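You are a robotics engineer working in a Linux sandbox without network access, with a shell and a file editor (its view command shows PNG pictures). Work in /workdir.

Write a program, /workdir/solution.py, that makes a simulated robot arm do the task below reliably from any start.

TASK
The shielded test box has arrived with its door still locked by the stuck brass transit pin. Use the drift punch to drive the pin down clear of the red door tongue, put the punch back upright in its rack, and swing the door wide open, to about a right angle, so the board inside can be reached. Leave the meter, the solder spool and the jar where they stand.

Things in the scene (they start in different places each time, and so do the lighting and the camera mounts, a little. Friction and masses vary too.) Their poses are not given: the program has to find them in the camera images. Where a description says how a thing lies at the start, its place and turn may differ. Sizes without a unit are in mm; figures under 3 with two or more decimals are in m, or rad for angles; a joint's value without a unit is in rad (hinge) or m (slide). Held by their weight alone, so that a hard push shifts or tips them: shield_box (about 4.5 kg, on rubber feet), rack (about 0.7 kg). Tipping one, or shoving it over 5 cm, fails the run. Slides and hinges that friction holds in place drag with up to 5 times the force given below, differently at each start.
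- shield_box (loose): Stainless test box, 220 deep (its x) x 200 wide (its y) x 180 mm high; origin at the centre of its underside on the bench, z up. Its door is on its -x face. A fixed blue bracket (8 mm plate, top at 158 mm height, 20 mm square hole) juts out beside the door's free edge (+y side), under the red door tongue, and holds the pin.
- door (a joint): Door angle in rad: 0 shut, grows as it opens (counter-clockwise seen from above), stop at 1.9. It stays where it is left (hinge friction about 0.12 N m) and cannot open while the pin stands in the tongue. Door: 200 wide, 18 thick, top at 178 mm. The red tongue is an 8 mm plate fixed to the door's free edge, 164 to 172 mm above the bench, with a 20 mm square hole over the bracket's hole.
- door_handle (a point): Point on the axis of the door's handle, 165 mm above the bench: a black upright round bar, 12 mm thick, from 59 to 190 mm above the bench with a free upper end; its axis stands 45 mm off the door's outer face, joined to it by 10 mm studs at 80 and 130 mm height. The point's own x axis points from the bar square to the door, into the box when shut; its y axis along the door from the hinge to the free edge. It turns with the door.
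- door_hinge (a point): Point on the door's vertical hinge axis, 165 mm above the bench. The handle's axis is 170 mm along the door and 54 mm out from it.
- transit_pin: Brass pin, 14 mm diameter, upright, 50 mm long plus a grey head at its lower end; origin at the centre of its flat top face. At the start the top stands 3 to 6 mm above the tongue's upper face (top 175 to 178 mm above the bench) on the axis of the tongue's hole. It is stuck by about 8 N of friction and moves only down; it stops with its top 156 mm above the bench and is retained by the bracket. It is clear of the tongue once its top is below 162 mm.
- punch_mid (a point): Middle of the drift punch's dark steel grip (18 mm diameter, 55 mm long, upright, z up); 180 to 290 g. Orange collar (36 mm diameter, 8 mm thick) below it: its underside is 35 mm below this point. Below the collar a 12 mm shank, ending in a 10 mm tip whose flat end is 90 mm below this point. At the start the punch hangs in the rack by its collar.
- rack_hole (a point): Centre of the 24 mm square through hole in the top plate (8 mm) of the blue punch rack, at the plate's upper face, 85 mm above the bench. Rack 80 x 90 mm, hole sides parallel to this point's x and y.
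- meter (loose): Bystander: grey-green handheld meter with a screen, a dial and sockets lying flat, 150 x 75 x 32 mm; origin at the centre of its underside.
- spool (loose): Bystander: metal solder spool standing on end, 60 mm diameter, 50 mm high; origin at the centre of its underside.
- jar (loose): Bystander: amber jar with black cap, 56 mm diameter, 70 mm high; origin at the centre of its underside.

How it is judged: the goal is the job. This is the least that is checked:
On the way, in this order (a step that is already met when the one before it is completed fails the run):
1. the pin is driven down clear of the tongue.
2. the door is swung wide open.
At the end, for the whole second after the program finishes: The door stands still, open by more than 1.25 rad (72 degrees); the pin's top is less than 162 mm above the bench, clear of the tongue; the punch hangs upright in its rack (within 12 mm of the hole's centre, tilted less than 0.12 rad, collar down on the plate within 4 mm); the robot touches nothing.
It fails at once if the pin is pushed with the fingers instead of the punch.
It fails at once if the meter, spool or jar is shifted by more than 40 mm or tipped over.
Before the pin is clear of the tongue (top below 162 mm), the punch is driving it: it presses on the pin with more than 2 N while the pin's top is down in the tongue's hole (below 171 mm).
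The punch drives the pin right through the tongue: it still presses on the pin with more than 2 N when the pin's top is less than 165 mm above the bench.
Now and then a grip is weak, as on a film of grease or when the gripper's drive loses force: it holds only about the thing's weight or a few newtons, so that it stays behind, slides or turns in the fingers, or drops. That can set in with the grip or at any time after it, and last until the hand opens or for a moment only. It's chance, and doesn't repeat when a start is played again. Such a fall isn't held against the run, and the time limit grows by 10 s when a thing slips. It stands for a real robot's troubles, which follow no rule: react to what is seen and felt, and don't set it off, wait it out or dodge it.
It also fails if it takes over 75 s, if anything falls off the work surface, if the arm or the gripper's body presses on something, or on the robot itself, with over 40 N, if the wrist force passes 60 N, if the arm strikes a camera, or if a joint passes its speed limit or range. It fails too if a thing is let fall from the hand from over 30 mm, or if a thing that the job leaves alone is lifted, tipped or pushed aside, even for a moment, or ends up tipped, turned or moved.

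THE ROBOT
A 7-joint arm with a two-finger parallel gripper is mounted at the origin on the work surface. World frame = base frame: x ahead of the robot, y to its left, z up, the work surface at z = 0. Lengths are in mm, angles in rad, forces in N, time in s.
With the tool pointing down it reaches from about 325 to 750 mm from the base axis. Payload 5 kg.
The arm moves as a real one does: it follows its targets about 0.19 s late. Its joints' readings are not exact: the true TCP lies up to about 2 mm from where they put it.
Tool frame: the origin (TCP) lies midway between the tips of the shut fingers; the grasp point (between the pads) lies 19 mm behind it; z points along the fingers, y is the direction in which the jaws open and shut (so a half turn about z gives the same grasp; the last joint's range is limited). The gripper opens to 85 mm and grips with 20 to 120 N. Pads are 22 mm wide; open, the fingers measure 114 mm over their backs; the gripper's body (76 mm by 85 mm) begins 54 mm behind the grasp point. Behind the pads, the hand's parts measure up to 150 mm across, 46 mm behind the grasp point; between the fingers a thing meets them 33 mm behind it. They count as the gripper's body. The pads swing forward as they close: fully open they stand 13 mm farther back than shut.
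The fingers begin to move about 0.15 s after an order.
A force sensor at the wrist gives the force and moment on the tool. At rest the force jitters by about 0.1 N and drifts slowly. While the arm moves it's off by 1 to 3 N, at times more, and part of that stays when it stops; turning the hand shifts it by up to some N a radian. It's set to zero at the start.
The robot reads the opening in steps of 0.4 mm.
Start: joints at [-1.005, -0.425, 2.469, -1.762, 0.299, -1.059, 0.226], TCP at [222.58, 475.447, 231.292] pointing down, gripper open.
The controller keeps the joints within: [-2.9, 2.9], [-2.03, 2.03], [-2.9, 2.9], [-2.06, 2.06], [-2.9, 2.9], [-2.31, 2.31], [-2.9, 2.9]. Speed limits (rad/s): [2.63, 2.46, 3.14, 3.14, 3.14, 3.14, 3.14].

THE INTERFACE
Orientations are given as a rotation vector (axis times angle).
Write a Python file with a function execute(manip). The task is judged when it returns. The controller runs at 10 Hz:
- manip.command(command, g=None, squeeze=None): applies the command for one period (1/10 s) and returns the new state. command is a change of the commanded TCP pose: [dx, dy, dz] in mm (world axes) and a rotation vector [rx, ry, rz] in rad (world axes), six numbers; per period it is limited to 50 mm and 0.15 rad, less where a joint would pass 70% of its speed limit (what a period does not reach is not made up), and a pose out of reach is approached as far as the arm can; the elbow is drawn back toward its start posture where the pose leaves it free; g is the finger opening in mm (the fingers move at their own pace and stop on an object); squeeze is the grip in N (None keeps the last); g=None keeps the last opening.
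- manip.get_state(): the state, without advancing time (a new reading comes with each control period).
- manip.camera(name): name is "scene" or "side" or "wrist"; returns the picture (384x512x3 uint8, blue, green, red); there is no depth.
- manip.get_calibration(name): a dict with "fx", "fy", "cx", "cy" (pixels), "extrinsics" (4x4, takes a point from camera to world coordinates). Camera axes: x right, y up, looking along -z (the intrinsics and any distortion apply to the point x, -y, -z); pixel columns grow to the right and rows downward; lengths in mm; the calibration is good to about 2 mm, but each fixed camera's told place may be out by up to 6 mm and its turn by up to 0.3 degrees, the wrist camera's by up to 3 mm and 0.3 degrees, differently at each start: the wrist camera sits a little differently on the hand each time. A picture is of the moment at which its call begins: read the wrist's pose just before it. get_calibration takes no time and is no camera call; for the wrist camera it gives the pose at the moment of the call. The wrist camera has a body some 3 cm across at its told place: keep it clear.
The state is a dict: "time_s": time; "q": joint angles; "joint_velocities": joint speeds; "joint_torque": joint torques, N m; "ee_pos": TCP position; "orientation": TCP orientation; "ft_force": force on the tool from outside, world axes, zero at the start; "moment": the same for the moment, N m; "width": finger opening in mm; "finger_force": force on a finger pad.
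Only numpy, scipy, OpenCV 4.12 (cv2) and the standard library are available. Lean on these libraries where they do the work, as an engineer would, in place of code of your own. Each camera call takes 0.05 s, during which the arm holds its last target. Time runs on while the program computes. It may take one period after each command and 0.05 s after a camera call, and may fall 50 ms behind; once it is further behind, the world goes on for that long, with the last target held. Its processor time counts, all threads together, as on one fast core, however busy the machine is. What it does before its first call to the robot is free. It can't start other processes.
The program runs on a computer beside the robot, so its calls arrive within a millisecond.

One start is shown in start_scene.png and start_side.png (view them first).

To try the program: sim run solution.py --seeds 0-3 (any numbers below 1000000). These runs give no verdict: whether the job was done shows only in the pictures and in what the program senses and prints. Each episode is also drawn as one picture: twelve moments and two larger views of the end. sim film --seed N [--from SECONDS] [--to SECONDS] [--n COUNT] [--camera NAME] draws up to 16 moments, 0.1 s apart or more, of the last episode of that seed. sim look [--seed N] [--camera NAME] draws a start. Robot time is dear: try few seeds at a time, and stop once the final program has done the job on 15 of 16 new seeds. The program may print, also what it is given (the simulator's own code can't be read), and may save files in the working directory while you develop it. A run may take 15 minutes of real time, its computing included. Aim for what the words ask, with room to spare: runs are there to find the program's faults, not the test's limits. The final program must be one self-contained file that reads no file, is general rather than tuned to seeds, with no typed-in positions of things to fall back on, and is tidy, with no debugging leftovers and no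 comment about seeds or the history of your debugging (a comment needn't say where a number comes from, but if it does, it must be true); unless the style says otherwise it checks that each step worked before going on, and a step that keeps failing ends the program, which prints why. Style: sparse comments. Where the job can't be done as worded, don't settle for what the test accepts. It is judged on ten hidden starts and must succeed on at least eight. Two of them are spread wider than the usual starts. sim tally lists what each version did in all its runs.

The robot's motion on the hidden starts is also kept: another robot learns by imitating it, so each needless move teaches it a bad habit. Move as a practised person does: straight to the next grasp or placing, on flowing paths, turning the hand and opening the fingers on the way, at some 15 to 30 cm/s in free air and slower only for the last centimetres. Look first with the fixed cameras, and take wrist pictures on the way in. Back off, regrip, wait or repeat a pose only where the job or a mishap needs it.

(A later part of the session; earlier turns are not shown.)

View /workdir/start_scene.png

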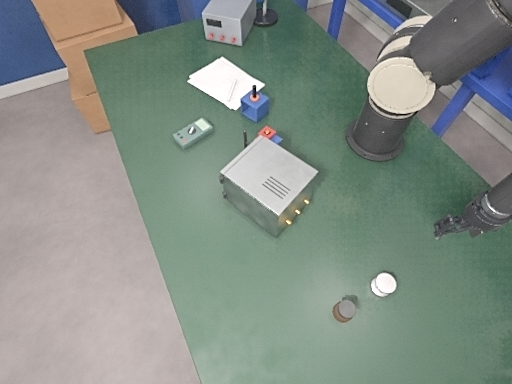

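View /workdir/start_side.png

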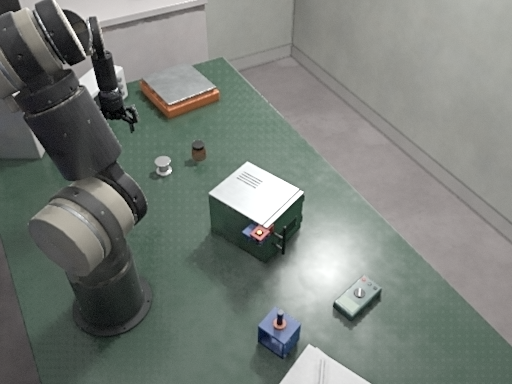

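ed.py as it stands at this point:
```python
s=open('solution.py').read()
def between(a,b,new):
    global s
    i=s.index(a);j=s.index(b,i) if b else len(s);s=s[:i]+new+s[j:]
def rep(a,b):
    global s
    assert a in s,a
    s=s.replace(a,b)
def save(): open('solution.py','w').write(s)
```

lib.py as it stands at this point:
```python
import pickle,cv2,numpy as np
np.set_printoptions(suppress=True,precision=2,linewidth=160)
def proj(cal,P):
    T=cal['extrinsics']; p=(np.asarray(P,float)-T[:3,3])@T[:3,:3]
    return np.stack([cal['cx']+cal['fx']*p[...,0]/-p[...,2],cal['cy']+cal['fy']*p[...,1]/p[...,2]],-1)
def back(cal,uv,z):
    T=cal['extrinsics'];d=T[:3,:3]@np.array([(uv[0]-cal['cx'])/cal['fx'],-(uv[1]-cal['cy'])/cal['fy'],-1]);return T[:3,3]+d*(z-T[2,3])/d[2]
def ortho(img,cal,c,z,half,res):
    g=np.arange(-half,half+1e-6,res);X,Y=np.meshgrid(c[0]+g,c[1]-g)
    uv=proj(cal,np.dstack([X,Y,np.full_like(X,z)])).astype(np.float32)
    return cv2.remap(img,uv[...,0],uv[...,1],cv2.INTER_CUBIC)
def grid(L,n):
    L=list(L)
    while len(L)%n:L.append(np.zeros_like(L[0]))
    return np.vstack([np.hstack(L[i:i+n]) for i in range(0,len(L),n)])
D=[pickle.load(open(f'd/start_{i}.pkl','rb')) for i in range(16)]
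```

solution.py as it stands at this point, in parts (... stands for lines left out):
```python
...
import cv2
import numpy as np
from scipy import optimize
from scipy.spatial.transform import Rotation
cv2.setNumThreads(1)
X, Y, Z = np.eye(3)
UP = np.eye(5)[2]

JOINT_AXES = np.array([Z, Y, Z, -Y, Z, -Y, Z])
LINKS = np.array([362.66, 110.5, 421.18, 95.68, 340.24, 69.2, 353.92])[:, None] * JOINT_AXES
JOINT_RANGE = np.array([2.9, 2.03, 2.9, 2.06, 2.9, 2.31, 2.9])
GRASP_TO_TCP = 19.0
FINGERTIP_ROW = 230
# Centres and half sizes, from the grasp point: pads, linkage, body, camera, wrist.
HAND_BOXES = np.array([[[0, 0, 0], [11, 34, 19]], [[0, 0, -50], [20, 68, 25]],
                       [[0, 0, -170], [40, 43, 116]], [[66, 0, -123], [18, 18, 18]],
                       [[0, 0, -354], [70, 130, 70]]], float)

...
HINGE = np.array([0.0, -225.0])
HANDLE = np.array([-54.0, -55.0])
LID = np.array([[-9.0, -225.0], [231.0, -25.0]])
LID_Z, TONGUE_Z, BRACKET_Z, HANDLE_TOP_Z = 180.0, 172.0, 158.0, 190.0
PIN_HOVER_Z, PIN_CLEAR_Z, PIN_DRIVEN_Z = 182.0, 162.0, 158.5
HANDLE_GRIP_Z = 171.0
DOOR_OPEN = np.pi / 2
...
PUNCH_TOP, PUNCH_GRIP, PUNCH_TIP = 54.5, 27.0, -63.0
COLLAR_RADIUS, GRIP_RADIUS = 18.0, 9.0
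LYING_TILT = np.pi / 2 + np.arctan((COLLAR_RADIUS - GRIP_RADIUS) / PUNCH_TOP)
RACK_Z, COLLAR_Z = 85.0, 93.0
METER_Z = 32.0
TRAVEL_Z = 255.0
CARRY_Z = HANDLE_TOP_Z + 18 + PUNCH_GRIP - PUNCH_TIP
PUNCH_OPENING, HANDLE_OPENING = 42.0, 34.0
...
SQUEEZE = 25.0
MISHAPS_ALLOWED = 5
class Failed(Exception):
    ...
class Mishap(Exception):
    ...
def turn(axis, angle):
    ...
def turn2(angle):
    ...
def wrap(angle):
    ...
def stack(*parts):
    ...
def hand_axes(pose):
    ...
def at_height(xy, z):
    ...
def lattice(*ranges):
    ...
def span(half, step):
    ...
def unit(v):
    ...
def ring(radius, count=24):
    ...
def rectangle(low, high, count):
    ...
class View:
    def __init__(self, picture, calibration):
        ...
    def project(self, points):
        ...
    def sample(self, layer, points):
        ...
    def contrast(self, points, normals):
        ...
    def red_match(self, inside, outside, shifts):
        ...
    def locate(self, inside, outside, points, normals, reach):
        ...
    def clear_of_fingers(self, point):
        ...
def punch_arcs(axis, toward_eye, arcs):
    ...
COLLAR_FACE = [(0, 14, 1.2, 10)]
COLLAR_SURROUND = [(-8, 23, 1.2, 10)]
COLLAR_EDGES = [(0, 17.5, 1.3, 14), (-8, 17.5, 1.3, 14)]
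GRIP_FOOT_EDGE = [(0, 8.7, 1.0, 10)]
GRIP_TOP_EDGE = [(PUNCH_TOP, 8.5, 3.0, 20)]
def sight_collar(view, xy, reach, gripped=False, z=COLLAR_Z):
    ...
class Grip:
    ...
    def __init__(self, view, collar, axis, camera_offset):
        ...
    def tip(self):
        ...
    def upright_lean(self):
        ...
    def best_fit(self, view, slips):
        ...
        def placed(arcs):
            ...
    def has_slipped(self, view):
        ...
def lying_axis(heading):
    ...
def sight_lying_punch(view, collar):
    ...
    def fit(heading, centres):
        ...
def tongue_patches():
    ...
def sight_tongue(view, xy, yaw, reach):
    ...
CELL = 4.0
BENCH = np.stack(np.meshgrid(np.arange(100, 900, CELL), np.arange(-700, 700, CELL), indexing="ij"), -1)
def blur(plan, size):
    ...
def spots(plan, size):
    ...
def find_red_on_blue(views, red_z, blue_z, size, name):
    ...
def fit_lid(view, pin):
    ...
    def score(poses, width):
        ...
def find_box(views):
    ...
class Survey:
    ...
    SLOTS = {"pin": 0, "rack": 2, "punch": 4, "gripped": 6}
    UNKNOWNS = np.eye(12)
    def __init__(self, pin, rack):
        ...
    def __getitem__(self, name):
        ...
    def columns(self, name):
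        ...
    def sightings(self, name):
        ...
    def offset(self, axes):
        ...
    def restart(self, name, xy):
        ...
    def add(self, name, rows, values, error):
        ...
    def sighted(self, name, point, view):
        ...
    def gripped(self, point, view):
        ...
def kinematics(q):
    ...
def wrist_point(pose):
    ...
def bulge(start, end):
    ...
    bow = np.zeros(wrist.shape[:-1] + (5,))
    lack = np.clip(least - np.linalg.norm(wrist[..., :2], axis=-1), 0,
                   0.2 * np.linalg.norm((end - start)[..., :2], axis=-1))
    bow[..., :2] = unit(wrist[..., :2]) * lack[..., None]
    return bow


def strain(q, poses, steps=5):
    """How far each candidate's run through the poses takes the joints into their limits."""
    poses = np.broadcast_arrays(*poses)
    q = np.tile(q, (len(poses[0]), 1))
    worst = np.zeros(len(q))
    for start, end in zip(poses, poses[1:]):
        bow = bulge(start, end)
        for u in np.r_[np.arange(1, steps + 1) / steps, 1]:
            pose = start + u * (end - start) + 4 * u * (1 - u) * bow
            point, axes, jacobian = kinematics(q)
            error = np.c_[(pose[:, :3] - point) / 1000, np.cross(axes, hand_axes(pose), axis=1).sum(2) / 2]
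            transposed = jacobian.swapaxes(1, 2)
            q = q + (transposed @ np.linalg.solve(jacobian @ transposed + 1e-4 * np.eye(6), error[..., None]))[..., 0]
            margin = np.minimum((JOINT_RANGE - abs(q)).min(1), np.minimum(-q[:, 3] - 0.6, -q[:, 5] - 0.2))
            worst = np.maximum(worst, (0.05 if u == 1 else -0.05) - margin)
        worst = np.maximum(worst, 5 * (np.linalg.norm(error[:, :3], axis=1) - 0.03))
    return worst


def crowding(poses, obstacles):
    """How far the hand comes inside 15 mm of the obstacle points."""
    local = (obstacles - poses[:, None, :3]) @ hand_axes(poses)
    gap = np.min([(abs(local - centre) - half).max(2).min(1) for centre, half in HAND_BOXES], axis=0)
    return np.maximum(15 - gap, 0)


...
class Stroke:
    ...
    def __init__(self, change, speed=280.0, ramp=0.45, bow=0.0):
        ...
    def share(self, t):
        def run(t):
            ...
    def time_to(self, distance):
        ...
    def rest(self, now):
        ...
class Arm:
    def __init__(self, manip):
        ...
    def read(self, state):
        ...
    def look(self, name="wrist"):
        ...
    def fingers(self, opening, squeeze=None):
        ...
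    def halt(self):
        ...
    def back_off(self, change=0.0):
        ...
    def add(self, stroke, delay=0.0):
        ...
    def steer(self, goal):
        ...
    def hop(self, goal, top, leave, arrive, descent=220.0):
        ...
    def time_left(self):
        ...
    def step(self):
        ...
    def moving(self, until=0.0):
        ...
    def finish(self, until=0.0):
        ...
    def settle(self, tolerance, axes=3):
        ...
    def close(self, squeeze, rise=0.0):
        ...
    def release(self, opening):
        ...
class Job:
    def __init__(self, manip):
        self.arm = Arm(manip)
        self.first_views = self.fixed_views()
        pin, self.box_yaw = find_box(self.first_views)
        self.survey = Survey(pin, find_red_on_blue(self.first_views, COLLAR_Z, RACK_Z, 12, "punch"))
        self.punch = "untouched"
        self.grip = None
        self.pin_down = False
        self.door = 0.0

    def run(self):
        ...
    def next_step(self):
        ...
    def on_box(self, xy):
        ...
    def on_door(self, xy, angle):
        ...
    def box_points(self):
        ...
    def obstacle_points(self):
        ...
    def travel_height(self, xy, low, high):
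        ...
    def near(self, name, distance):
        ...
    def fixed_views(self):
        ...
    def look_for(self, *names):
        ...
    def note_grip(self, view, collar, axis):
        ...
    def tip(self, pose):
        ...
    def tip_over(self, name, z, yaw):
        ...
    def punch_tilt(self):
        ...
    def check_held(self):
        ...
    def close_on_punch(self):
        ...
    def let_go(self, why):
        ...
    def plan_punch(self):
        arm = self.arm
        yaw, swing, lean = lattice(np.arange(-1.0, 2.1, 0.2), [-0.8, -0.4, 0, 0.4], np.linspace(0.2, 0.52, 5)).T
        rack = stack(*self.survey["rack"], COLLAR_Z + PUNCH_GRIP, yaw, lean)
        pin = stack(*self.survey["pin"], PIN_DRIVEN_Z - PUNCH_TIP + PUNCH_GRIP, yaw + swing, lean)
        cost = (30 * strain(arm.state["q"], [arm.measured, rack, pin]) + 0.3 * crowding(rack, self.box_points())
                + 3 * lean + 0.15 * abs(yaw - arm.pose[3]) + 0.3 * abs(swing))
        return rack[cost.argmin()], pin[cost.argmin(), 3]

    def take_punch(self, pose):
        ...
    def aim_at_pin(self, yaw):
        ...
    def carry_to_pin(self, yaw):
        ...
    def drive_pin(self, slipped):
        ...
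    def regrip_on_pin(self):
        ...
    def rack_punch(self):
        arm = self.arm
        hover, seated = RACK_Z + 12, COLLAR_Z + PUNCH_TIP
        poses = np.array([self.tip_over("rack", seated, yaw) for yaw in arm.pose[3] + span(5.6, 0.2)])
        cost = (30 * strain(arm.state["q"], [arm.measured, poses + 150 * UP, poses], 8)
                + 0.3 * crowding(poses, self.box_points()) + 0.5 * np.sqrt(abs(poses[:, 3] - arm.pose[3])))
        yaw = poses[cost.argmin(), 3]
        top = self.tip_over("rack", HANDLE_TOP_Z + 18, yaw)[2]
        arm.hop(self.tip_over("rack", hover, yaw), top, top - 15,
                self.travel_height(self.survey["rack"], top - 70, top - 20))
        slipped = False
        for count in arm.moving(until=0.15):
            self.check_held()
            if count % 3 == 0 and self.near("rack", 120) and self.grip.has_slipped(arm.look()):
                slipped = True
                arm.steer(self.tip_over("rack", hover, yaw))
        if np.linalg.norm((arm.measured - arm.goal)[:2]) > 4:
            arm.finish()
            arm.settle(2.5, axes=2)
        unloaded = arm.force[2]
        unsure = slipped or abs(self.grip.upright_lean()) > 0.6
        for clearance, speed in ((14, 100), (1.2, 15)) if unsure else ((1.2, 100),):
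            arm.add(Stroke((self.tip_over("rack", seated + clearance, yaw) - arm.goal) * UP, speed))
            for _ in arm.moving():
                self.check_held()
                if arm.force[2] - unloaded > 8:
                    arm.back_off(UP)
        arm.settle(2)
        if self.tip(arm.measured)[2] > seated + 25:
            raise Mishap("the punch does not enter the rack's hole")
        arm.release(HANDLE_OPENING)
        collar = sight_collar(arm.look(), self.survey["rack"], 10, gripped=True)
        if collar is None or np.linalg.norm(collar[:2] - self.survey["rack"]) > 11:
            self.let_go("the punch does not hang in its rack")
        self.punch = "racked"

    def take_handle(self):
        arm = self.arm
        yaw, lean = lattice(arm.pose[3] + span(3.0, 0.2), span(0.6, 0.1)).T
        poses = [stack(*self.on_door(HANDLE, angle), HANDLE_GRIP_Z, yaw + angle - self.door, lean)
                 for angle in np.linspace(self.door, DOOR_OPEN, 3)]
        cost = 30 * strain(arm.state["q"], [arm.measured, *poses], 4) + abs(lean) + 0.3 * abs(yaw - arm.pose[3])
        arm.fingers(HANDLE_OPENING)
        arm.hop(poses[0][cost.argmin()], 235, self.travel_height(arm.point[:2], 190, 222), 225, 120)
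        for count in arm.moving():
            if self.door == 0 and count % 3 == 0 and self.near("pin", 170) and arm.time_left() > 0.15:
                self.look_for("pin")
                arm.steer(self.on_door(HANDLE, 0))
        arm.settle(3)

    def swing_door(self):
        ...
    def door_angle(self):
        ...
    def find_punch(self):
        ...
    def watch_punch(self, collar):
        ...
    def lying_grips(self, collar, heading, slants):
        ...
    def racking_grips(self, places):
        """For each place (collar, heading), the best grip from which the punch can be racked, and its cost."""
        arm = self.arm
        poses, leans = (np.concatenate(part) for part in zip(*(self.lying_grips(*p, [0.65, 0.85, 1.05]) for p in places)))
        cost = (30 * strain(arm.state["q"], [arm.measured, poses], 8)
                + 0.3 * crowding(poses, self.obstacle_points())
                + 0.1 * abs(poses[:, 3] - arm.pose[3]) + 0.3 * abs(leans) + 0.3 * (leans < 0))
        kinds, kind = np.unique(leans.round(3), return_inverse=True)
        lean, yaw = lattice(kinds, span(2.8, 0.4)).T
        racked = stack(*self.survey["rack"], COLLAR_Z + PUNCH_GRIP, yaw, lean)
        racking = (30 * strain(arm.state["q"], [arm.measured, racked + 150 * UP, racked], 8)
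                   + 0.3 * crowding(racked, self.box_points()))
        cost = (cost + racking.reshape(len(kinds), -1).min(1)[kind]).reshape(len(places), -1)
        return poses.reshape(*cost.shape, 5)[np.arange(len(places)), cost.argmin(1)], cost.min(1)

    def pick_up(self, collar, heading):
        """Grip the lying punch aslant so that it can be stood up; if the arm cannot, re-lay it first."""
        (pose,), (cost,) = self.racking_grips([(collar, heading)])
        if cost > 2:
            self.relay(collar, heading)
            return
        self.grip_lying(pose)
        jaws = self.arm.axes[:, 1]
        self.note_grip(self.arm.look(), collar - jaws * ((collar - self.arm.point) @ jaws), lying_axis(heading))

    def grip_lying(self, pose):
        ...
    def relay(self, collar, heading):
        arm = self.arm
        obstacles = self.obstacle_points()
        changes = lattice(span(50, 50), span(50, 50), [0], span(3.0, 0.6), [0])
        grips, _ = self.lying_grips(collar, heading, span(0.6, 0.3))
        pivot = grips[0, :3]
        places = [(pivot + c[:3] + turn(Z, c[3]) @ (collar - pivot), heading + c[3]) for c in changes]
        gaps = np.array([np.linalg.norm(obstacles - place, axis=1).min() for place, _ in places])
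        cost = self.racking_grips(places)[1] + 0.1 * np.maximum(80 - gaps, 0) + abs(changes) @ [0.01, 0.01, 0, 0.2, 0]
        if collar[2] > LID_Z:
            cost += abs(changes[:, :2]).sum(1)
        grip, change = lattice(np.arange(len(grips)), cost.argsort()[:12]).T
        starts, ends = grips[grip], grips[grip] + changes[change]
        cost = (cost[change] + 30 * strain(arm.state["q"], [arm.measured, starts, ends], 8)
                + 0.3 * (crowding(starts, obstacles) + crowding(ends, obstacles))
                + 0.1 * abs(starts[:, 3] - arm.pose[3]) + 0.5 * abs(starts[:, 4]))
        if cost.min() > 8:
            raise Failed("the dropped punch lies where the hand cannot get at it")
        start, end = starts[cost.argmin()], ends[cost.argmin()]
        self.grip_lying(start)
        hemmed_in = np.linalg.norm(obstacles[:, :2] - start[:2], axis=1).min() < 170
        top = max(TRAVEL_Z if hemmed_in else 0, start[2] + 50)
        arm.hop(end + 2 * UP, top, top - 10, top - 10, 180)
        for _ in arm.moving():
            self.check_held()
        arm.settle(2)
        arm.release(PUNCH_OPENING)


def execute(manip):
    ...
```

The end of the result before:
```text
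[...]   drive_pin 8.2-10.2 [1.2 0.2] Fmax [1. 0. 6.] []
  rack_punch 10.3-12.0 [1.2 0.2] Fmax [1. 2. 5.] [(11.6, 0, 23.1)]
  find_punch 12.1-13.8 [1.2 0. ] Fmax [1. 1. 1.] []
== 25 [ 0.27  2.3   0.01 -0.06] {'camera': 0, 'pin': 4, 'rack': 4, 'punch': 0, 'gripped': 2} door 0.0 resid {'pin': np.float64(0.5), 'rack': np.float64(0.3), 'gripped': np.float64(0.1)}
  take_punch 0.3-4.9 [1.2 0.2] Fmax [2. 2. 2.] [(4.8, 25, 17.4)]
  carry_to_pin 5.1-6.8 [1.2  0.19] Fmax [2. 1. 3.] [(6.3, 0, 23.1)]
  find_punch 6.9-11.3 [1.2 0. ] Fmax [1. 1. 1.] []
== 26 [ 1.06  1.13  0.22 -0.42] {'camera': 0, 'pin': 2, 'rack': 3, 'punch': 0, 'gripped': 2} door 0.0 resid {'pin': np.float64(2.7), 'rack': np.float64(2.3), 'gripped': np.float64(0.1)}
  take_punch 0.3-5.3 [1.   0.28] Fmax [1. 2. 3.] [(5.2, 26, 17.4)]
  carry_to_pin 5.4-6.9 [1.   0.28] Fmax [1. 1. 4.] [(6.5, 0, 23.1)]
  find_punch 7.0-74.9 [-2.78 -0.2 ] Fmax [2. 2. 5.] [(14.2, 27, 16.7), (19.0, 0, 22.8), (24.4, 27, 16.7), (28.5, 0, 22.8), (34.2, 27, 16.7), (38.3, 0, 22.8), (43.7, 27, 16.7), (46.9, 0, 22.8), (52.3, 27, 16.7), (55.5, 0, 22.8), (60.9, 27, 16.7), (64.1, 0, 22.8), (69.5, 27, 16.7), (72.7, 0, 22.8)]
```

```bash
cd /workdir; python - <<'E'
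from ed import *
between("def strain(","def crowding",'''def strain(q, poses):
    """Cost of each candidate's run through the poses: up to 1.5 for grazing a joint limit, more for falling short."""
    poses = np.broadcast_arrays(*poses)
    q = np.tile(q, (len(poses[0]), 1))
    low, high = -JOINT_RANGE, np.where(np.arange(7) == 3, -LEAST_ELBOW_BEND, JOINT_RANGE)
    margin, shortfall = np.full(len(q), 0.05), np.zeros(len(q))
    for start, end in zip(poses, poses[1:]):
        bow = bulge(start, end)
        steps = int(np.linalg.norm((end - start) / [90, 90, 90, 0.3, 0.25], axis=1).max()) + 1
        for u in np.arange(1, steps + 1) / steps:
            pose = start + u * (end - start) + 4 * u * (1 - u) * bow
            wanted, free = hand_axes(pose), np.ones_like(q)
            for _ in range(3):
                point, axes, jacobian = kinematics(q)
                error = np.c_[(pose[:, :3] - point) / 1000, np.cross(axes, wanted, axis=1).sum(2) / 2]
                inverse = jacobian.swapaxes(1, 2) * free[..., None]
                change = inverse @ np.linalg.solve(jacobian @ inverse + 2e-4 * np.eye(6), error[..., None])
                q = np.clip(q + np.clip(change[..., 0], -0.5, 0.5), low, high)
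                free = free * (q > low) * (q < high)
            shortfall = np.maximum(shortfall, 1000 * np.linalg.norm(error, axis=1) - (8 if u == 1 else 20))
            near = np.minimum(np.minimum(q - low, high - q).min(1), -q[:, 5] - LEAST_WRIST_BEND)
            margin = np.minimum(margin, near + (0 if u == 1 else 0.04))
    return 30 * (0.05 - margin) + 0.4 * shortfall


def by_hop(*poses):
    """The corners of the up, across and down paths between the poses."""
    path = [poses[0]]
    for start, end in zip(poses, poses[1:]):
        path += [pose + np.maximum(TRAVEL_Z - pose[..., 2:3], 0) * UP for pose in (start, end)] + [end]
    return path


''')
rep("GRASP_TO_TCP = 19.0","LEAST_ELBOW_BEND, LEAST_WRIST_BEND = 0.62, 0.25\nGRASP_TO_TCP = 19.0")
rep("30 * strain(","strain(")
rep("0.3 * crowding(","crowding(");rep("0.3 * (crowding(starts, obstacles) + crowding(ends, obstacles))","crowding(starts, obstacles) + crowding(ends, obstacles)")
rep("return np.maximum(15 - gap, 0)","return 0.3 * np.maximum(15 - gap, 0)")
rep('"""How far the hand comes inside 15 mm of the obstacle points."""','"""Cost of the hand coming within 15 mm of the obstacle points."""')
rep("[arm.measured, poses + 150 * UP, poses], 8)","by_hop(arm.measured, poses))")
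rep("[arm.measured, racked + 150 * UP, racked], 8)","by_hop(arm.measured, racked))")
rep("[arm.measured, poses], 8)","by_hop(arm.measured, poses))")
rep("[arm.measured, starts, ends], 8)","by_hop(arm.measured, starts, ends))")
rep("[arm.measured, *poses], 4)","[arm.measured, *poses])")
between("        (pose,), (cost,) =","        self.grip_lying(pose)",'''        (pose,), (cost,) = self.racking_grips([(collar, heading)])
        if cost > 4.5:
            self.relays += 1
            if self.relays > 2:
                raise Failed("the dropped punch will not lie so that it can be stood up")
            self.relay(collar, heading)
            return
''')
rep("        self.grip = None\n","        self.grip = None\n        self.relays = 0\n")
rep("if cost.min() > 8:","if cost.min() > 11:")
save()
E
cat > mock.py <<'E'
import sys,time,kin,types
from lib import D
import solution as S
from solution import *
class Mock:
    def __init__(s,d):s.d=d;s.q=kin.Q0.copy();s.t=0;s.loss=0;s.sp=0;s.w=85;s.ride=0
    def get_state(s):
        p,R,_=kin.fk(s.q);return dict(q=s.q,ee_pos=p,orientation=Rotation.from_matrix(R).as_rotvec(),ft_force=np.zeros(3),width=s.w,finger_force=25,time_s=s.t)
    def camera(s,n):return s.d[n][0]
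    def get_calibration(s,n):return s.d[n][1]
    def command(s,c,g=None,squeeze=None):
        p,R,_=kin.fk(s.q);q,e=kin.ctl(s.q,p+c[:3],Rotation.from_rotvec(c[3:]).as_matrix()@R,.02,100)
        s.sp=max(s.sp,abs(q-s.q).max()*10);s.q=q;s.loss+=e;s.t+=.1;s.ride+=(abs(q)>kin.LIM-.002).any()
        if g is not None:s.w=max(g,17.4)
        return s.get_state()
Grip.best_fit=lambda s,v,x:(np.zeros(2),0)
Grip.has_slipped=lambda s,v:False
Job.look_for=lambda s,*n:s.arm.look()
Survey.sightings=lambda s,n:2
S.sight_collar=lambda v,xy,r,gripped=False,z=93:at_height(xy,z)
Survey.gripped=lambda s,p,v:s.restart('gripped',p[:2])
Job.door_angle=lambda s:1.57
def case(a):
    k,mode=a;r=np.random.default_rng(k);m=Mock(D[k%16]);j=Job(m);o=''
    try:
        if mode=='wide':
            j.survey=Survey(np.array([r.uniform(360,560),r.uniform(-60,230)]),np.array([r.uniform(290,610),r.uniform(-440,-180)]));j.box_yaw=np.radians(r.uniform(85,125))
        o=f"pin {j.survey['pin'].round()} {np.degrees(j.box_yaw):.0f} rack {j.survey['rack'].round()}"
        t=time.process_time();p,y=j.plan_punch();o+=f' {p[3:]} {y:.1f} cpu{time.process_time()-t:.2f}';j.take_punch(p)
        if mode=='drop':
            c=j.survey['rack']+(j.survey['pin']-j.survey['rack'])*r.uniform(.25,.75)+r.normal(0,40,2);h=r.uniform(-3.14,3.14);c=at_height(c,18);o+=f' drop {c[:2].round()} {h:.1f}'
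            if min(np.linalg.norm(j.obstacle_points()-c-u*lying_axis(h),axis=1).min() for u in(-60,0,50))<15:return None
            j.arm.hop(np.r_[c[:2],255,p[3],0],255,0,225);j.arm.finish();j.punch='lost'
            while j.punch=='lost':
                G=[];gl=Job.grip_lying;j.grip_lying=lambda p:(G.append(p),gl(j,p));j.pick_up(c,h)
                if j.punch=='lost':
                    e=j.arm.goal;d=e[3]-G[0][3];c=at_height(e[:2]+turn2(d)@(c-G[0][:3])[:2]+r.normal(0,3,2),18);h+=d+r.normal(0,.06)
                    j.arm.hop(np.r_[c[:2],255,e[3],0],255,225,225);j.arm.finish()
        else:
            j.carry_to_pin(y);j.arm.add(Stroke(-24*UP,16));j.arm.finish()
        j.rack_punch();o+=f' racked {j.arm.pose[3:]}';j.take_handle();o+=f' door {j.arm.pose[3:]}';j.swing_door();res='ok'
    except (Failed,Mishap) as e:res='FAIL '+str(e)
    return f'{k} {o} relays {j.relays} t{m.t:.0f} loss{m.loss:.0f} sp{m.sp:.1f} ride{m.ride} {res}'
if __name__=='__main__':
    import multiprocessing as mp
    for l in mp.Pool(4).imap(case,[(k,sys.argv[1]) for k in range(int(sys.argv[2]))]):
        if l:print(l)
E
export OMP_NUM_THREADS=1 OPENBLAS_NUM_THREADS=1; python mock.py nom 16; python mock.py wide 24; python mock.py drop 32
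```

```text
0 pin [459.  11.] 94 rack [ 440. -368.] [1.2  0.28] 1.2 cpu0.07 racked [1.2  0.28] door [-0.   0.1] relays 0 t19 loss0 sp1.5 ride0 ok
1 pin [494. 149.] 115 rack [ 352. -236.] [-0.6  0.2] -0.6 cpu0.07 racked [-0.6  0.2] door [-1.  -0.3] relays 0 t19 loss0 sp1.7 ride0 ok
2 pin [492.  90.] 96 rack [ 560. -264.] [1.2 0.2] 1.2 cpu0.07 racked [1.2 0.2] door [0.4 0.2] relays 0 t19 loss0 sp1.4 ride0 ok
3 pin [437.  40.] 107 rack [ 348. -256.] [-0.4  0.2] -0.4 cpu0.06 racked [-0.4  0.2] door [-0.8 -0.1] relays 0 t18 loss0 sp1.6 ride0 ok
4 pin [462. 160.] 96 rack [ 468. -164.] [1.  0.2] 1.0 cpu0.06 racked [1.  0.2] door [0.2 0.2] relays 0 t18 loss0 sp1.2 ride0 ok
5 pin [456.  39.] 101 rack [ 324. -300.] [-0.    0.28] -0.0 cpu0.07 racked [-0.    0.28] door [-0.   0.3] relays 0 t19 loss0 sp1.4 ride0 ok
6 pin [513.  43.] 102 rack [ 420. -292.] [1.  0.2] 1.0 cpu0.06 racked [1.  0.2] door [0.6 0.4] relays 0 t19 loss0 sp1.4 ride0 ok
7 pin [392. 174.] 99 rack [ 512. -396.] [1.2  0.44] 1.2 cpu0.08 racked [1.2  0.44] door [-0.2  0. ] relays 0 t21 loss0 sp1.1 ride0 ok
8 pin [500.  64.] 112 rack [ 356. -344.] [0.6  0.28] 0.6 cpu0.07 racked [0.6  0.28] door [0.6 0.5] relays 0 t20 loss0 sp1.4 ride0 ok
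9 pin [452. -73.] 112 rack [ 468. -184.] [1.2 0.2] 1.2 cpu0.06 racked [1.2 0.2] door [0.4 0.3] relays 0 t17 loss0 sp1.2 ride0 ok
10 pin [465.   7.] 97 rack [ 368. -352.] [0.8  0.28] 0.8 cpu0.07 racked [0.8  0.28] door [0.2 0.3] relays 0 t19 loss0 sp1.3 ride0 ok
11 pin [469. 159.] 95 rack [ 404. -228.] [0.6 0.2] 0.6 cpu0.07 racked [0.6 0.2] door [0.2 0.2] relays 0 t19 loss0 sp1.4 ride0 ok
12 pin [402. 163.] 98 rack [ 468. -208.] [1.2 0.2] 1.2 cpu0.07 racked [1.2 0.2] door [-0.  0.] relays 0 t19 loss0 sp1.6 ride0 ok
13 pin [483. -16.] 100 rack [ 484. -228.] [1.2 0.2] 1.2 cpu0.06 racked [1.2 0.2] door [0.4 0.3] relays 0 t17 loss0 sp1.4 ride0 ok
14 pin [526.  77.] 114 rack [ 568. -204.] [1.2 0.2] 1.2 cpu0.06 racked [1.2 0.2] door [0.8 0.4] relays 0 t18 loss0 sp1.2 ride0 ok
15 pin [472.  12.] 95 rack [ 468. -372.] [1.2  0.36] 1.2 cpu0.07 racked [1.2  0.36] door [0.2 0.2] relays 0 t19 loss0 sp1.4 ride0 ok
0 pin [487.  18.] 118 rack [ 303. -436.] [1.   0.36] 1.0 cpu0.07 relays 0 t8 loss116 sp1.3 ride52 FAIL the arm does not reach its target
1 pin [462. 216.] 97 rack [ 336. -193.] [-0.    0.36] -0.0 cpu0.06 racked [-0.    0.36] door [-0.6 -0.1] relays 0 t19 loss0 sp1.5 ride0 ok
2 pin [412.  27.] 109 rack [ 551. -416.] [1.2  0.52] 1.2 cpu0.07 racked [1.2  0.52] door [-0.4  0. ] relays 0 t21 loss0 sp1.5 ride0 ok
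3 pin [377.   9.] 89 rack [ 546. -289.] [0.8  0.28] 0.4 cpu0.06 racked [0.6  0.28] door [-0.   0.2] relays 0 t18 loss0 sp1.5 ride0 ok
4 pin [549.  88.] 109 rack [ 602. -419.] [1.6  0.52] 1.6 cpu0.07 racked [1.6  0.52] door [0.8 0.5] relays 0 t21 loss0 sp1.3 ride0 ok
5 pin [521. 174.] 87 rack [ 455. -366.] [1.2  0.28] 1.2 cpu0.07 racked [1.2  0.28] door [0.6 0.3] relays 0 t21 loss0 sp1.1 ride0 ok
6 pin [468.  40.] 124 rack [ 408. -343.] [1.2 0.2] 1.2 cpu0.07 racked [1.2 0.2] door [0.6 0.3] relays 0 t19 loss0 sp1.3 ride0 ok
7 pin [485. 200.] 97 rack [ 538. -381.] [1.6  0.36] 1.6 cpu0.07 racked [1.6  0.36] door [0.6 0.3] relays 0 t21 loss0 sp1.1 ride0 ok
8 pin [425. 226.] 120 rack [ 392. -235.] [0.4 0.2] 0.4 cpu0.07 racked [0.4 0.2] door [0.6 0.4] relays 0 t20 loss0 sp1.5 ride0 ok
9 pin [534.  23.] 114 rack [ 483. -238.] [1.2 0.2] 1.2 cpu0.07 racked [1.2 0.2] door [0.8 0.5] relays 0 t18 loss0 sp1.7 ride0 ok
10 pin [551.   0.] 106 rack [ 555. -401.] [1.4  0.44] 1.4 cpu0.07 racked [1.4  0.44] door [0.8 0.5] relays 0 t20 loss0 sp1.2 ride0 ok
11 pin [386.  85.] 91 rack [ 482. -433.] [1.6  0.44] 1.2 cpu0.07 racked [1.6  0.44] door [-0.   0.1] relays 0 t21 loss2 sp1.6 ride2 ok
12 pin [410. 215.] 99 rack [ 351. -393.] [1.4 0.2] 1.4 cpu0.07 relays 0 t8 loss111 sp1.5 ride48 FAIL the arm does not reach its target
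13 pin [533. 188.] 88 rack [ 550. -372.] [1.4  0.36] 1.4 cpu0.07 racked [1.4  0.36] door [0.6 0.3] relays 0 t21 loss0 sp1.1 ride0 ok
14 pin [526.  45.] 111 rack [ 515. -216.] [1.2 0.2] 1.2 cpu0.06 racked [1.2 0.2] door [1.2 0.6] relays 0 t17 loss0 sp1.3 ride2 ok
15 pin [499. 177.] 108 rack [ 400. -428.] [1.2  0.44] 0.8 cpu0.07 racked [1.2  0.44] door [0.6 0.4] relays 0 t22 loss0 sp1.2 ride0 ok
16 pin [473.  65.] 110 rack [ 320. -349.] [0.4  0.36] 0.4 cpu0.07 racked [0.4  0.36] door [0.4 0.4] relays 0 t20 loss0 sp1.3 ride0 ok
17 pin [529. -13.] 94 rack [ 468. -344.] [1.2  0.28] 1.2 cpu0.07 racked [1.2  0.28] door [0.6 0.4] relays 0 t19 loss0 sp1.4 ride0 ok
18 pin [440. 148.] 124 rack [ 380. -418.] [1.   0.44] 1.0 cpu0.07 racked [1.   0.44] door [0.6 0.4] relays 0 t22 loss0 sp1.1 ride0 ok
19 pin [444. 209.] 97 rack [ 378. -424.] [1.   0.44] 1.0 cpu0.07 racked [1.   0.44] door [-0.   0.1] relays 0 t22 loss0 sp1.2 ride0 ok
20 pin [416.  74.] 101 rack [ 329. -304.] [-0.    0.28] -0.0 cpu0.07 racked [-0.    0.28] door [-0.6  0. ] relays 0 t19 loss0 sp1.5 ride0 ok
21 pin [516. 116.] 110 rack [ 517. -417.] [1.4  0.44] 1.4 cpu0.07 racked [1.4  0.44] door [1.2 0.6] relays 0 t21 loss0 sp1.1 ride0 ok
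22 pin [433.  -2.] 103 rack [ 318. -270.] [-0.4   0.28] -0.4 cpu0.06 racked [-0.4   0.28] door [-0.6  0. ] relays 0 t18 loss0 sp1.6 ride0 ok
23 pin [499. 126.] 111 rack [ 331. -410.] [0.8  0.44] 0.8 cpu0.07 racked [0.8  0.44] door [0.6 0.5] relays 0 t21 loss1 sp1.6 ride0 ok
0 pin [459.  11.] 94 rack [ 440. -368.] [1.2  0.28] 1.2 cpu0.07 drop [ 445. -127.] -3.0 relays 1 t16 loss111 sp1.1 ride49 FAIL the arm does not reach its target
1 pin [494. 149.] 115 rack [ 352. -236.] [-0.6  0.2] -0.6 cpu0.07 drop [457. -28.] 2.8 racked [-2.1  -0.88] door [-2.1 -0.3] relays 1 t34 loss1 sp1.7 ride20 ok
2 pin [492.  90.] 96 rack [ 560. -264.] [1.2 0.2] 1.2 cpu0.06 drop [ 513. -146.] -2.6 racked [1.16 1.08] door [0.36 0.3 ] relays 1 t35 loss16 sp1.6 ride6 ok
3 pin [437.  40.] 107 rack [ 348. -256.] [-0.4  0.2] -0.4 cpu0.06 drop [ 272. -153.] 0.5 racked [-2.21 -0.68] door [-2.21 -0.1 ] relays 2 t47 loss506 sp3.9 ride30 ok
5 pin [456.  39.] 101 rack [ 324. -300.] [-0.    0.28] -0.0 cpu0.06 drop [357. -89.] -1.3 racked [-2.38 -0.68] door [-2.38 -0.1 ] relays 1 t37 loss181 sp3.4 ride17 ok
6 pin [513.  43.] 102 rack [ 420. -292.] [1.  0.2] 1.0 cpu0.06 drop [ 539. -220.] -0.8 racked [0.93 1.08] door [0.53 0.5 ] relays 1 t36 loss4 sp1.6 ride6 ok
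7 pin [392. 174.] 99 rack [ 512. -396.] [1.2  0.44] 1.2 cpu0.07 drop [456. -86.] -1.7 racked [-1.32 -0.68] door [-1.32  0.  ] relays 1 t37 loss77 sp2.0 ride5 ok
8 pin [500.  64.] 112 rack [ 356. -344.] [0.6  0.28] 0.6 cpu0.06 drop [ 362. -230.] 1.8 relays 1 t5 loss62 sp2.6 ride3 FAIL the dropped punch lies where the hand cannot get at it
10 pin [465.   7.] 97 rack [ 368. -352.] [0.8  0.28] 0.8 cpu0.07 drop [ 410. -122.] -2.2 relays 1 t6 loss35 sp1.8 ride5 FAIL the dropped punch lies where the hand cannot get at it
11 pin [469. 159.] 95 rack [ 404. -228.] [0.6 0.2] 0.6 cpu0.07 drop [479. -57.] -3.0 racked [0.13 1.08] door [0.13 0.1 ] relays 1 t41 loss48 sp1.8 ride8 ok
12 pin [402. 163.] 98 rack [ 468. -208.] [1.2 0.2] 1.2 cpu0.07 drop [485. -39.] -2.0 racked [-2.05 -1.08] door [-2.05  0.  ] relays 1 t33 loss0 sp1.7 ride0 ok
13 pin [483. -16.] 100 rack [ 484. -228.] [1.2 0.2] 1.2 cpu0.06 drop [360. -45.] -1.5 racked [1.04 0.68] door [1.04 0.1 ] relays 0 t24 loss303 sp4.1 ride13 ok
14 pin [526.  77.] 114 rack [ 568. -204.] [1.2 0.2] 1.2 cpu0.06 drop [501. -80.] 2.3 racked [-1.34 -0.88] door [-1.34 -0.3 ] relays 1 t35 loss1 sp1.5 ride0 ok
15 pin [472.  12.] 95 rack [ 468. -372.] [1.2  0.36] 1.2 cpu0.07 drop [ 502. -200.] -2.9 racked [-1.63 -0.88] door [-1.63 -0.1 ] relays 1 t36 loss1 sp1.5 ride2 ok
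16 pin [459.  11.] 94 rack [ 440. -368.] [1.2  0.28] 1.2 cpu0.07 drop [ 475. -124.] -1.0 racked [1.14 1.08] door [-0.06  0.2 ] relays 1 t39 loss67 sp2.1 ride8 ok
17 pin [494. 149.] 115 rack [ 352. -236.] [-0.6  0.2] -0.6 cpu0.06 drop [461.   2.] -0.8 racked [-2.03 -1.08] door [-2.03 -0.3 ] relays 0 t22 loss0 sp1.7 ride0 ok
18 pin [492.  90.] 96 rack [ 560. -264.] [1.2 0.2] 1.2 cpu0.06 drop [484. -78.] -2.6 racked [-1.96 -1.08] door [-1.96 -0.1 ] relays 1 t36 loss1 sp1.4 ride0 ok
19 pin [437.  40.] 107 rack [ 348. -256.] [-0.4  0.2] -0.4 cpu0.06 drop [ 429. -103.] -2.8 racked [-2.5  -0.88] door [-2.5 -0.1] relays 2 t42 loss1 sp1.6 ride0 ok
20 pin [462. 160.] 96 rack [ 468. -164.] [1.  0.2] 1.0 cpu0.06 drop [514.  18.] 0.1 racked [-1.66 -1.08] door [-1.66 -0.1 ] relays 0 t22 loss4 sp1.4 ride3 ok
21 pin [456.  39.] 101 rack [ 324. -300.] [-0.    0.28] -0.0 cpu0.06 drop [ 469. -154.] -2.6 racked [-2.75 -1.08] door [-2.75 -0.1 ] relays 1 t37 loss1 sp1.4 ride0 ok
23 pin [392. 174.] 99 rack [ 512. -396.] [1.2  0.44] 1.2 cpu0.07 drop [449. -58.] -2.4 relays 1 t16 loss128 sp1.0 ride39 FAIL the arm does not reach its target
24 pin [500.  64.] 112 rack [ 356. -344.] [0.6  0.28] 0.6 cpu0.06 drop [ 429. -221.] 0.0 racked [0.9  1.08] door [0.5 0.4] relays 0 t29 loss67 sp1.9 ride14 ok
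25 pin [452. -73.] 112 rack [ 468. -184.] [1.2 0.2] 1.2 cpu0.05 drop [ 462. -169.] -0.8 relays 1 t5 loss0 sp1.1 ride0 FAIL the dropped punch lies where the hand cannot get at it
26 pin [465.   7.] 97 rack [ 368. -352.] [0.8  0.28] 0.8 cpu0.07 drop [ 295. -128.] 1.3 relays 1 t6 loss421 sp4.2 ride7 FAIL the dropped punch lies where the hand cannot get at it
27 pin [469. 159.] 95 rack [ 404. -228.] [0.6 0.2] 0.6 cpu0.06 drop [474.  43.] -1.1 racked [-1.91 -0.88] door [-1.91 -0.1 ] relays 0 t23 loss0 sp1.4 ride0 ok
28 pin [402. 163.] 98 rack [ 468. -208.] [1.2 0.2] 1.2 cpu0.06 drop [429.  33.] -2.9 relays 1 t5 loss22 sp1.9 ride6 FAIL the dropped punch lies where the hand cannot get at it
31 pin [472.  12.] 95 rack [ 468. -372.] [1.2  0.36] 1.2 cpu0.06 drop [481. -78.] -0.2 racked [-1.73 -0.88] door [-1.73 -0.1 ] relays 1 t31 loss1 sp1.4 ride0 ok
```

```bash
cd /workdir; python - <<'E'
from ed import *
between("def strain(","def by_hop",'''def strain(q, poses):
    """Cost of each candidate's run through the poses, by how far it would take a joint toward or past its limit."""
    poses = np.broadcast_arrays(*poses)
    q = np.tile(q, (len(poses[0]), 1))
    margin = np.full(len(q), 0.05)
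    for start, end in zip(poses, poses[1:]):
        bow = bulge(start, end)
        steps = int(np.linalg.norm((end - start) / [90, 90, 90, 0.3, 0.25], axis=1).max()) + 1
        for u in np.arange(1, steps + 1) / steps:
            pose = start + u * (end - start) + 4 * u * (1 - u) * bow
            wanted = hand_axes(pose)
            for _ in range(2):
                point, axes, jacobian = kinematics(q)
                error = np.c_[(pose[:, :3] - point) / 1000, np.cross(axes, wanted, axis=1).sum(2) / 2]
                transposed = jacobian.swapaxes(1, 2)
                change = transposed @ np.linalg.solve(jacobian @ transposed + 1e-4 * np.eye(6), error[..., None])
                q = q + change[..., 0]
                room = np.c_[JOINT_RANGE - abs(q), -q[:, 3] - LEAST_ELBOW_BEND, -q[:, 5] - LEAST_WRIST_BEND]
                margin = np.minimum(margin, room.min(1))
    return 30 * (0.05 - margin)


''')
rep("if cost > 4.5:","if cost > 3 + 2 * self.relays:")
rep("span(0.6, 0.1)).T","span(0.6, 0.1)).T")
save()
E
export OMP_NUM_THREADS=1 OPENBLAS_NUM_THREADS=1; python mock.py nom 16; python mock.py wide 60 | grep -v 'ride0 ok'; python mock.py drop 32 | cut -c1-3,55-
```

```text
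0 pin [459.  11.] 94 rack [ 440. -368.] [1.2  0.28] 1.2 cpu0.05 racked [1.2  0.28] door [-0.   0.1] relays 0 t19 loss0 sp1.5 ride0 ok
1 pin [494. 149.] 115 rack [ 352. -236.] [-0.2   0.28] -0.2 cpu0.05 racked [-0.2   0.28] door [-0.8 -0.3] relays 0 t19 loss0 sp1.6 ride0 ok
2 pin [492.  90.] 96 rack [ 560. -264.] [1.2 0.2] 1.2 cpu0.05 racked [1.2 0.2] door [0.4 0.2] relays 0 t19 loss0 sp1.4 ride0 ok
3 pin [437.  40.] 107 rack [ 348. -256.] [-0.2   0.28] -0.2 cpu0.05 racked [-0.2   0.28] door [-0.6  0. ] relays 0 t18 loss0 sp1.6 ride0 ok
4 pin [462. 160.] 96 rack [ 468. -164.] [1.  0.2] 1.0 cpu0.04 racked [1.  0.2] door [0.2 0.2] relays 0 t18 loss0 sp1.2 ride0 ok
5 pin [456.  39.] 101 rack [ 324. -300.] [-0.    0.36] -0.0 cpu0.05 racked [-0.    0.36] door [-0.   0.3] relays 0 t19 loss0 sp1.4 ride0 ok
6 pin [513.  43.] 102 rack [ 420. -292.] [0.8 0.2] 0.8 cpu0.05 racked [0.8 0.2] door [0.6 0.4] relays 0 t19 loss0 sp1.4 ride0 ok
7 pin [392. 174.] 99 rack [ 512. -396.] [1.2  0.44] 1.2 cpu0.05 racked [1.2  0.44] door [-0.2  0. ] relays 0 t21 loss0 sp1.1 ride0 ok
8 pin [500.  64.] 112 rack [ 356. -344.] [0.6  0.28] 0.6 cpu0.05 racked [0.6  0.28] door [0.6 0.5] relays 0 t20 loss0 sp1.4 ride0 ok
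9 pin [452. -73.] 112 rack [ 468. -184.] [1.  0.2] 1.0 cpu0.04 racked [1.  0.2] door [0.4 0.3] relays 0 t17 loss0 sp1.2 ride0 ok
10 pin [465.   7.] 97 rack [ 368. -352.] [0.6  0.28] 0.6 cpu0.05 racked [0.6  0.28] door [0.2 0.3] relays 0 t19 loss0 sp1.3 ride0 ok
11 pin [469. 159.] 95 rack [ 404. -228.] [0.4 0.2] 0.4 cpu0.05 racked [0.4 0.2] door [0.2 0.3] relays 0 t19 loss0 sp1.4 ride0 ok
12 pin [402. 163.] 98 rack [ 468. -208.] [1.2 0.2] 1.2 cpu0.05 racked [1.2 0.2] door [-0.  0.] relays 0 t19 loss0 sp1.6 ride0 ok
13 pin [483. -16.] 100 rack [ 484. -228.] [1.2 0.2] 1.2 cpu0.04 racked [1.2 0.2] door [0.4 0.3] relays 0 t17 loss0 sp1.4 ride0 ok
14 pin [526.  77.] 114 rack [ 568. -204.] [1.2 0.2] 1.2 cpu0.04 racked [1.2 0.2] door [0.8 0.4] relays 0 t18 loss0 sp1.2 ride0 ok
15 pin [472.  12.] 95 rack [ 468. -372.] [1.2  0.36] 1.2 cpu0.05 racked [1.2  0.36] door [0.2 0.2] relays 0 t19 loss0 sp1.4 ride0 ok
14 pin [526.  45.] 111 rack [ 515. -216.] [1.2 0.2] 1.2 cpu0.04 racked [1.2 0.2] door [1.2 0.6] relays 0 t17 loss0 sp1.3 ride2 ok
29 pin [370.  87.] 90 rack [ 456. -371.] [1.4  0.28] 0.6 cpu0.05 racked [1.6  0.28] door [0.6 0.2] relays 0 t20 loss0 sp1.9 ride3 ok
0 p2 cpu0.05 drop [ 445. -127.] -3.0 relays 1 t16 loss111 sp1.1 ride49 FAIL the arm does not reach its target
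1 p -0.2 cpu0.05 drop [457. -28.] 2.8 relays 1 t20 loss577 sp1.6 ride73 FAIL the arm does not reach its target
2 pcpu0.05 drop [ 513. -146.] -2.6 relays 1 t36 loss133 sp1.7 ride72 FAIL the arm does not reach its target
3 p -0.2 cpu0.04 drop [ 272. -153.] 0.5 relays 3 t27 loss565 sp4.9 ride31 FAIL the dropped punch will not lie so that it can be stood up
5 p -0.0 cpu0.05 drop [357. -89.] -1.3 racked [-2.38 -0.68] door [-2.38 -0.1 ] relays 1 t37 loss180 sp3.4 ride17 ok
6 p cpu0.04 drop [ 539. -220.] -0.8 racked [0.93 1.08] door [0.53 0.5 ] relays 1 t35 loss4 sp1.6 ride6 ok
7 p2 cpu0.05 drop [456. -86.] -1.7 racked [-1.52 -0.88] door [-1.52  0.  ] relays 1 t35 loss15 sp2.0 ride3 ok
8 p.6 cpu0.05 drop [ 362. -230.] 1.8 relays 1 t21 loss497 sp2.6 ride58 FAIL the arm does not reach its target
10 .6 cpu0.05 drop [ 410. -122.] -2.2 relays 1 t6 loss52 sp1.9 ride5 FAIL the dropped punch lies where the hand cannot get at it
11  cpu0.05 drop [479. -57.] -3.0 racked [0.53 1.08] door [-0.67 -0.1 ] relays 1 t40 loss1 sp1.5 ride4 ok
12  cpu0.05 drop [485. -39.] -2.0 racked [-2.19 -1.08] door [-2.19  0.  ] relays 2 t47 loss112 sp5.7 ride10 ok
13 2 cpu0.04 drop [360. -45.] -1.5 racked [1.04 0.68] door [1.04 0.1 ] relays 0 t24 loss303 sp4.1 ride13 ok
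14 2 cpu0.04 drop [501. -80.] 2.3 racked [-1.54 -0.88] door [-1.54 -0.3 ] relays 1 t35 loss1 sp1.3 ride0 ok
15 .2 cpu0.05 drop [ 502. -200.] -2.9 racked [-2.28 -1.08] door [-2.28 -0.1 ] relays 2 t44 loss1 sp1.3 ride0 ok
16 .2 cpu0.05 drop [ 475. -124.] -1.0 racked [-1.72 -0.68] door [-1.72 -0.1 ] relays 1 t34 loss4 sp1.2 ride3 ok
17 ] -0.2 cpu0.05 drop [461.   2.] -0.8 racked [0.38 1.08] door [0.58 0.5 ] relays 2 t44 loss22 sp1.6 ride3 ok
18  cpu0.05 drop [484. -78.] -2.6 racked [-1.24 -0.68] door [-1.44 -0.1 ] relays 1 t36 loss1 sp1.3 ride0 ok
19 ] -0.2 cpu0.05 drop [ 429. -103.] -2.8 relays 1 t15 loss426 sp1.7 ride67 FAIL the arm does not reach its target
20  cpu0.04 drop [514.  18.] 0.1 racked [0.55 1.08] door [0.15 0.3 ] relays 1 t34 loss1 sp1.3 ride0 ok
21 ] -0.0 cpu0.05 drop [ 469. -154.] -2.6 racked [0.63 1.08] door [0.03 0.3 ] relays 1 t39 loss1 sp1.5 ride5 ok
23 .2 cpu0.05 drop [449. -58.] -2.4 relays 1 t17 loss214 sp1.0 ride55 FAIL the arm does not reach its target
24 0.6 cpu0.05 drop [ 429. -221.] 0.0 racked [-1.92 -0.68] door [-2.52 -0.4 ] relays 1 t36 loss68 sp1.5 ride59 ok
25 0 cpu0.04 drop [ 462. -169.] -0.8 relays 1 t5 loss0 sp1.1 ride0 FAIL the dropped punch lies where the hand cannot get at it
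26 .6 cpu0.05 drop [ 295. -128.] 1.3 relays 1 t6 loss420 sp5.5 ride6 FAIL the dropped punch lies where the hand cannot get at it
27  cpu0.05 drop [474.  43.] -1.1 racked [0.34 1.08] door [0.14 0.3 ] relays 1 t36 loss1 sp1.4 ride4 ok
28  cpu0.05 drop [429.  33.] -2.9 relays 1 t5 loss22 sp1.9 ride6 FAIL the dropped punch lies where the hand cannot get at it
31 .2 cpu0.05 drop [481. -78.] -0.2 racked [-2.33 -1.08] door [-2.33 -0.1 ] relays 1 t32 loss1 sp1.4 ride0 ok
```

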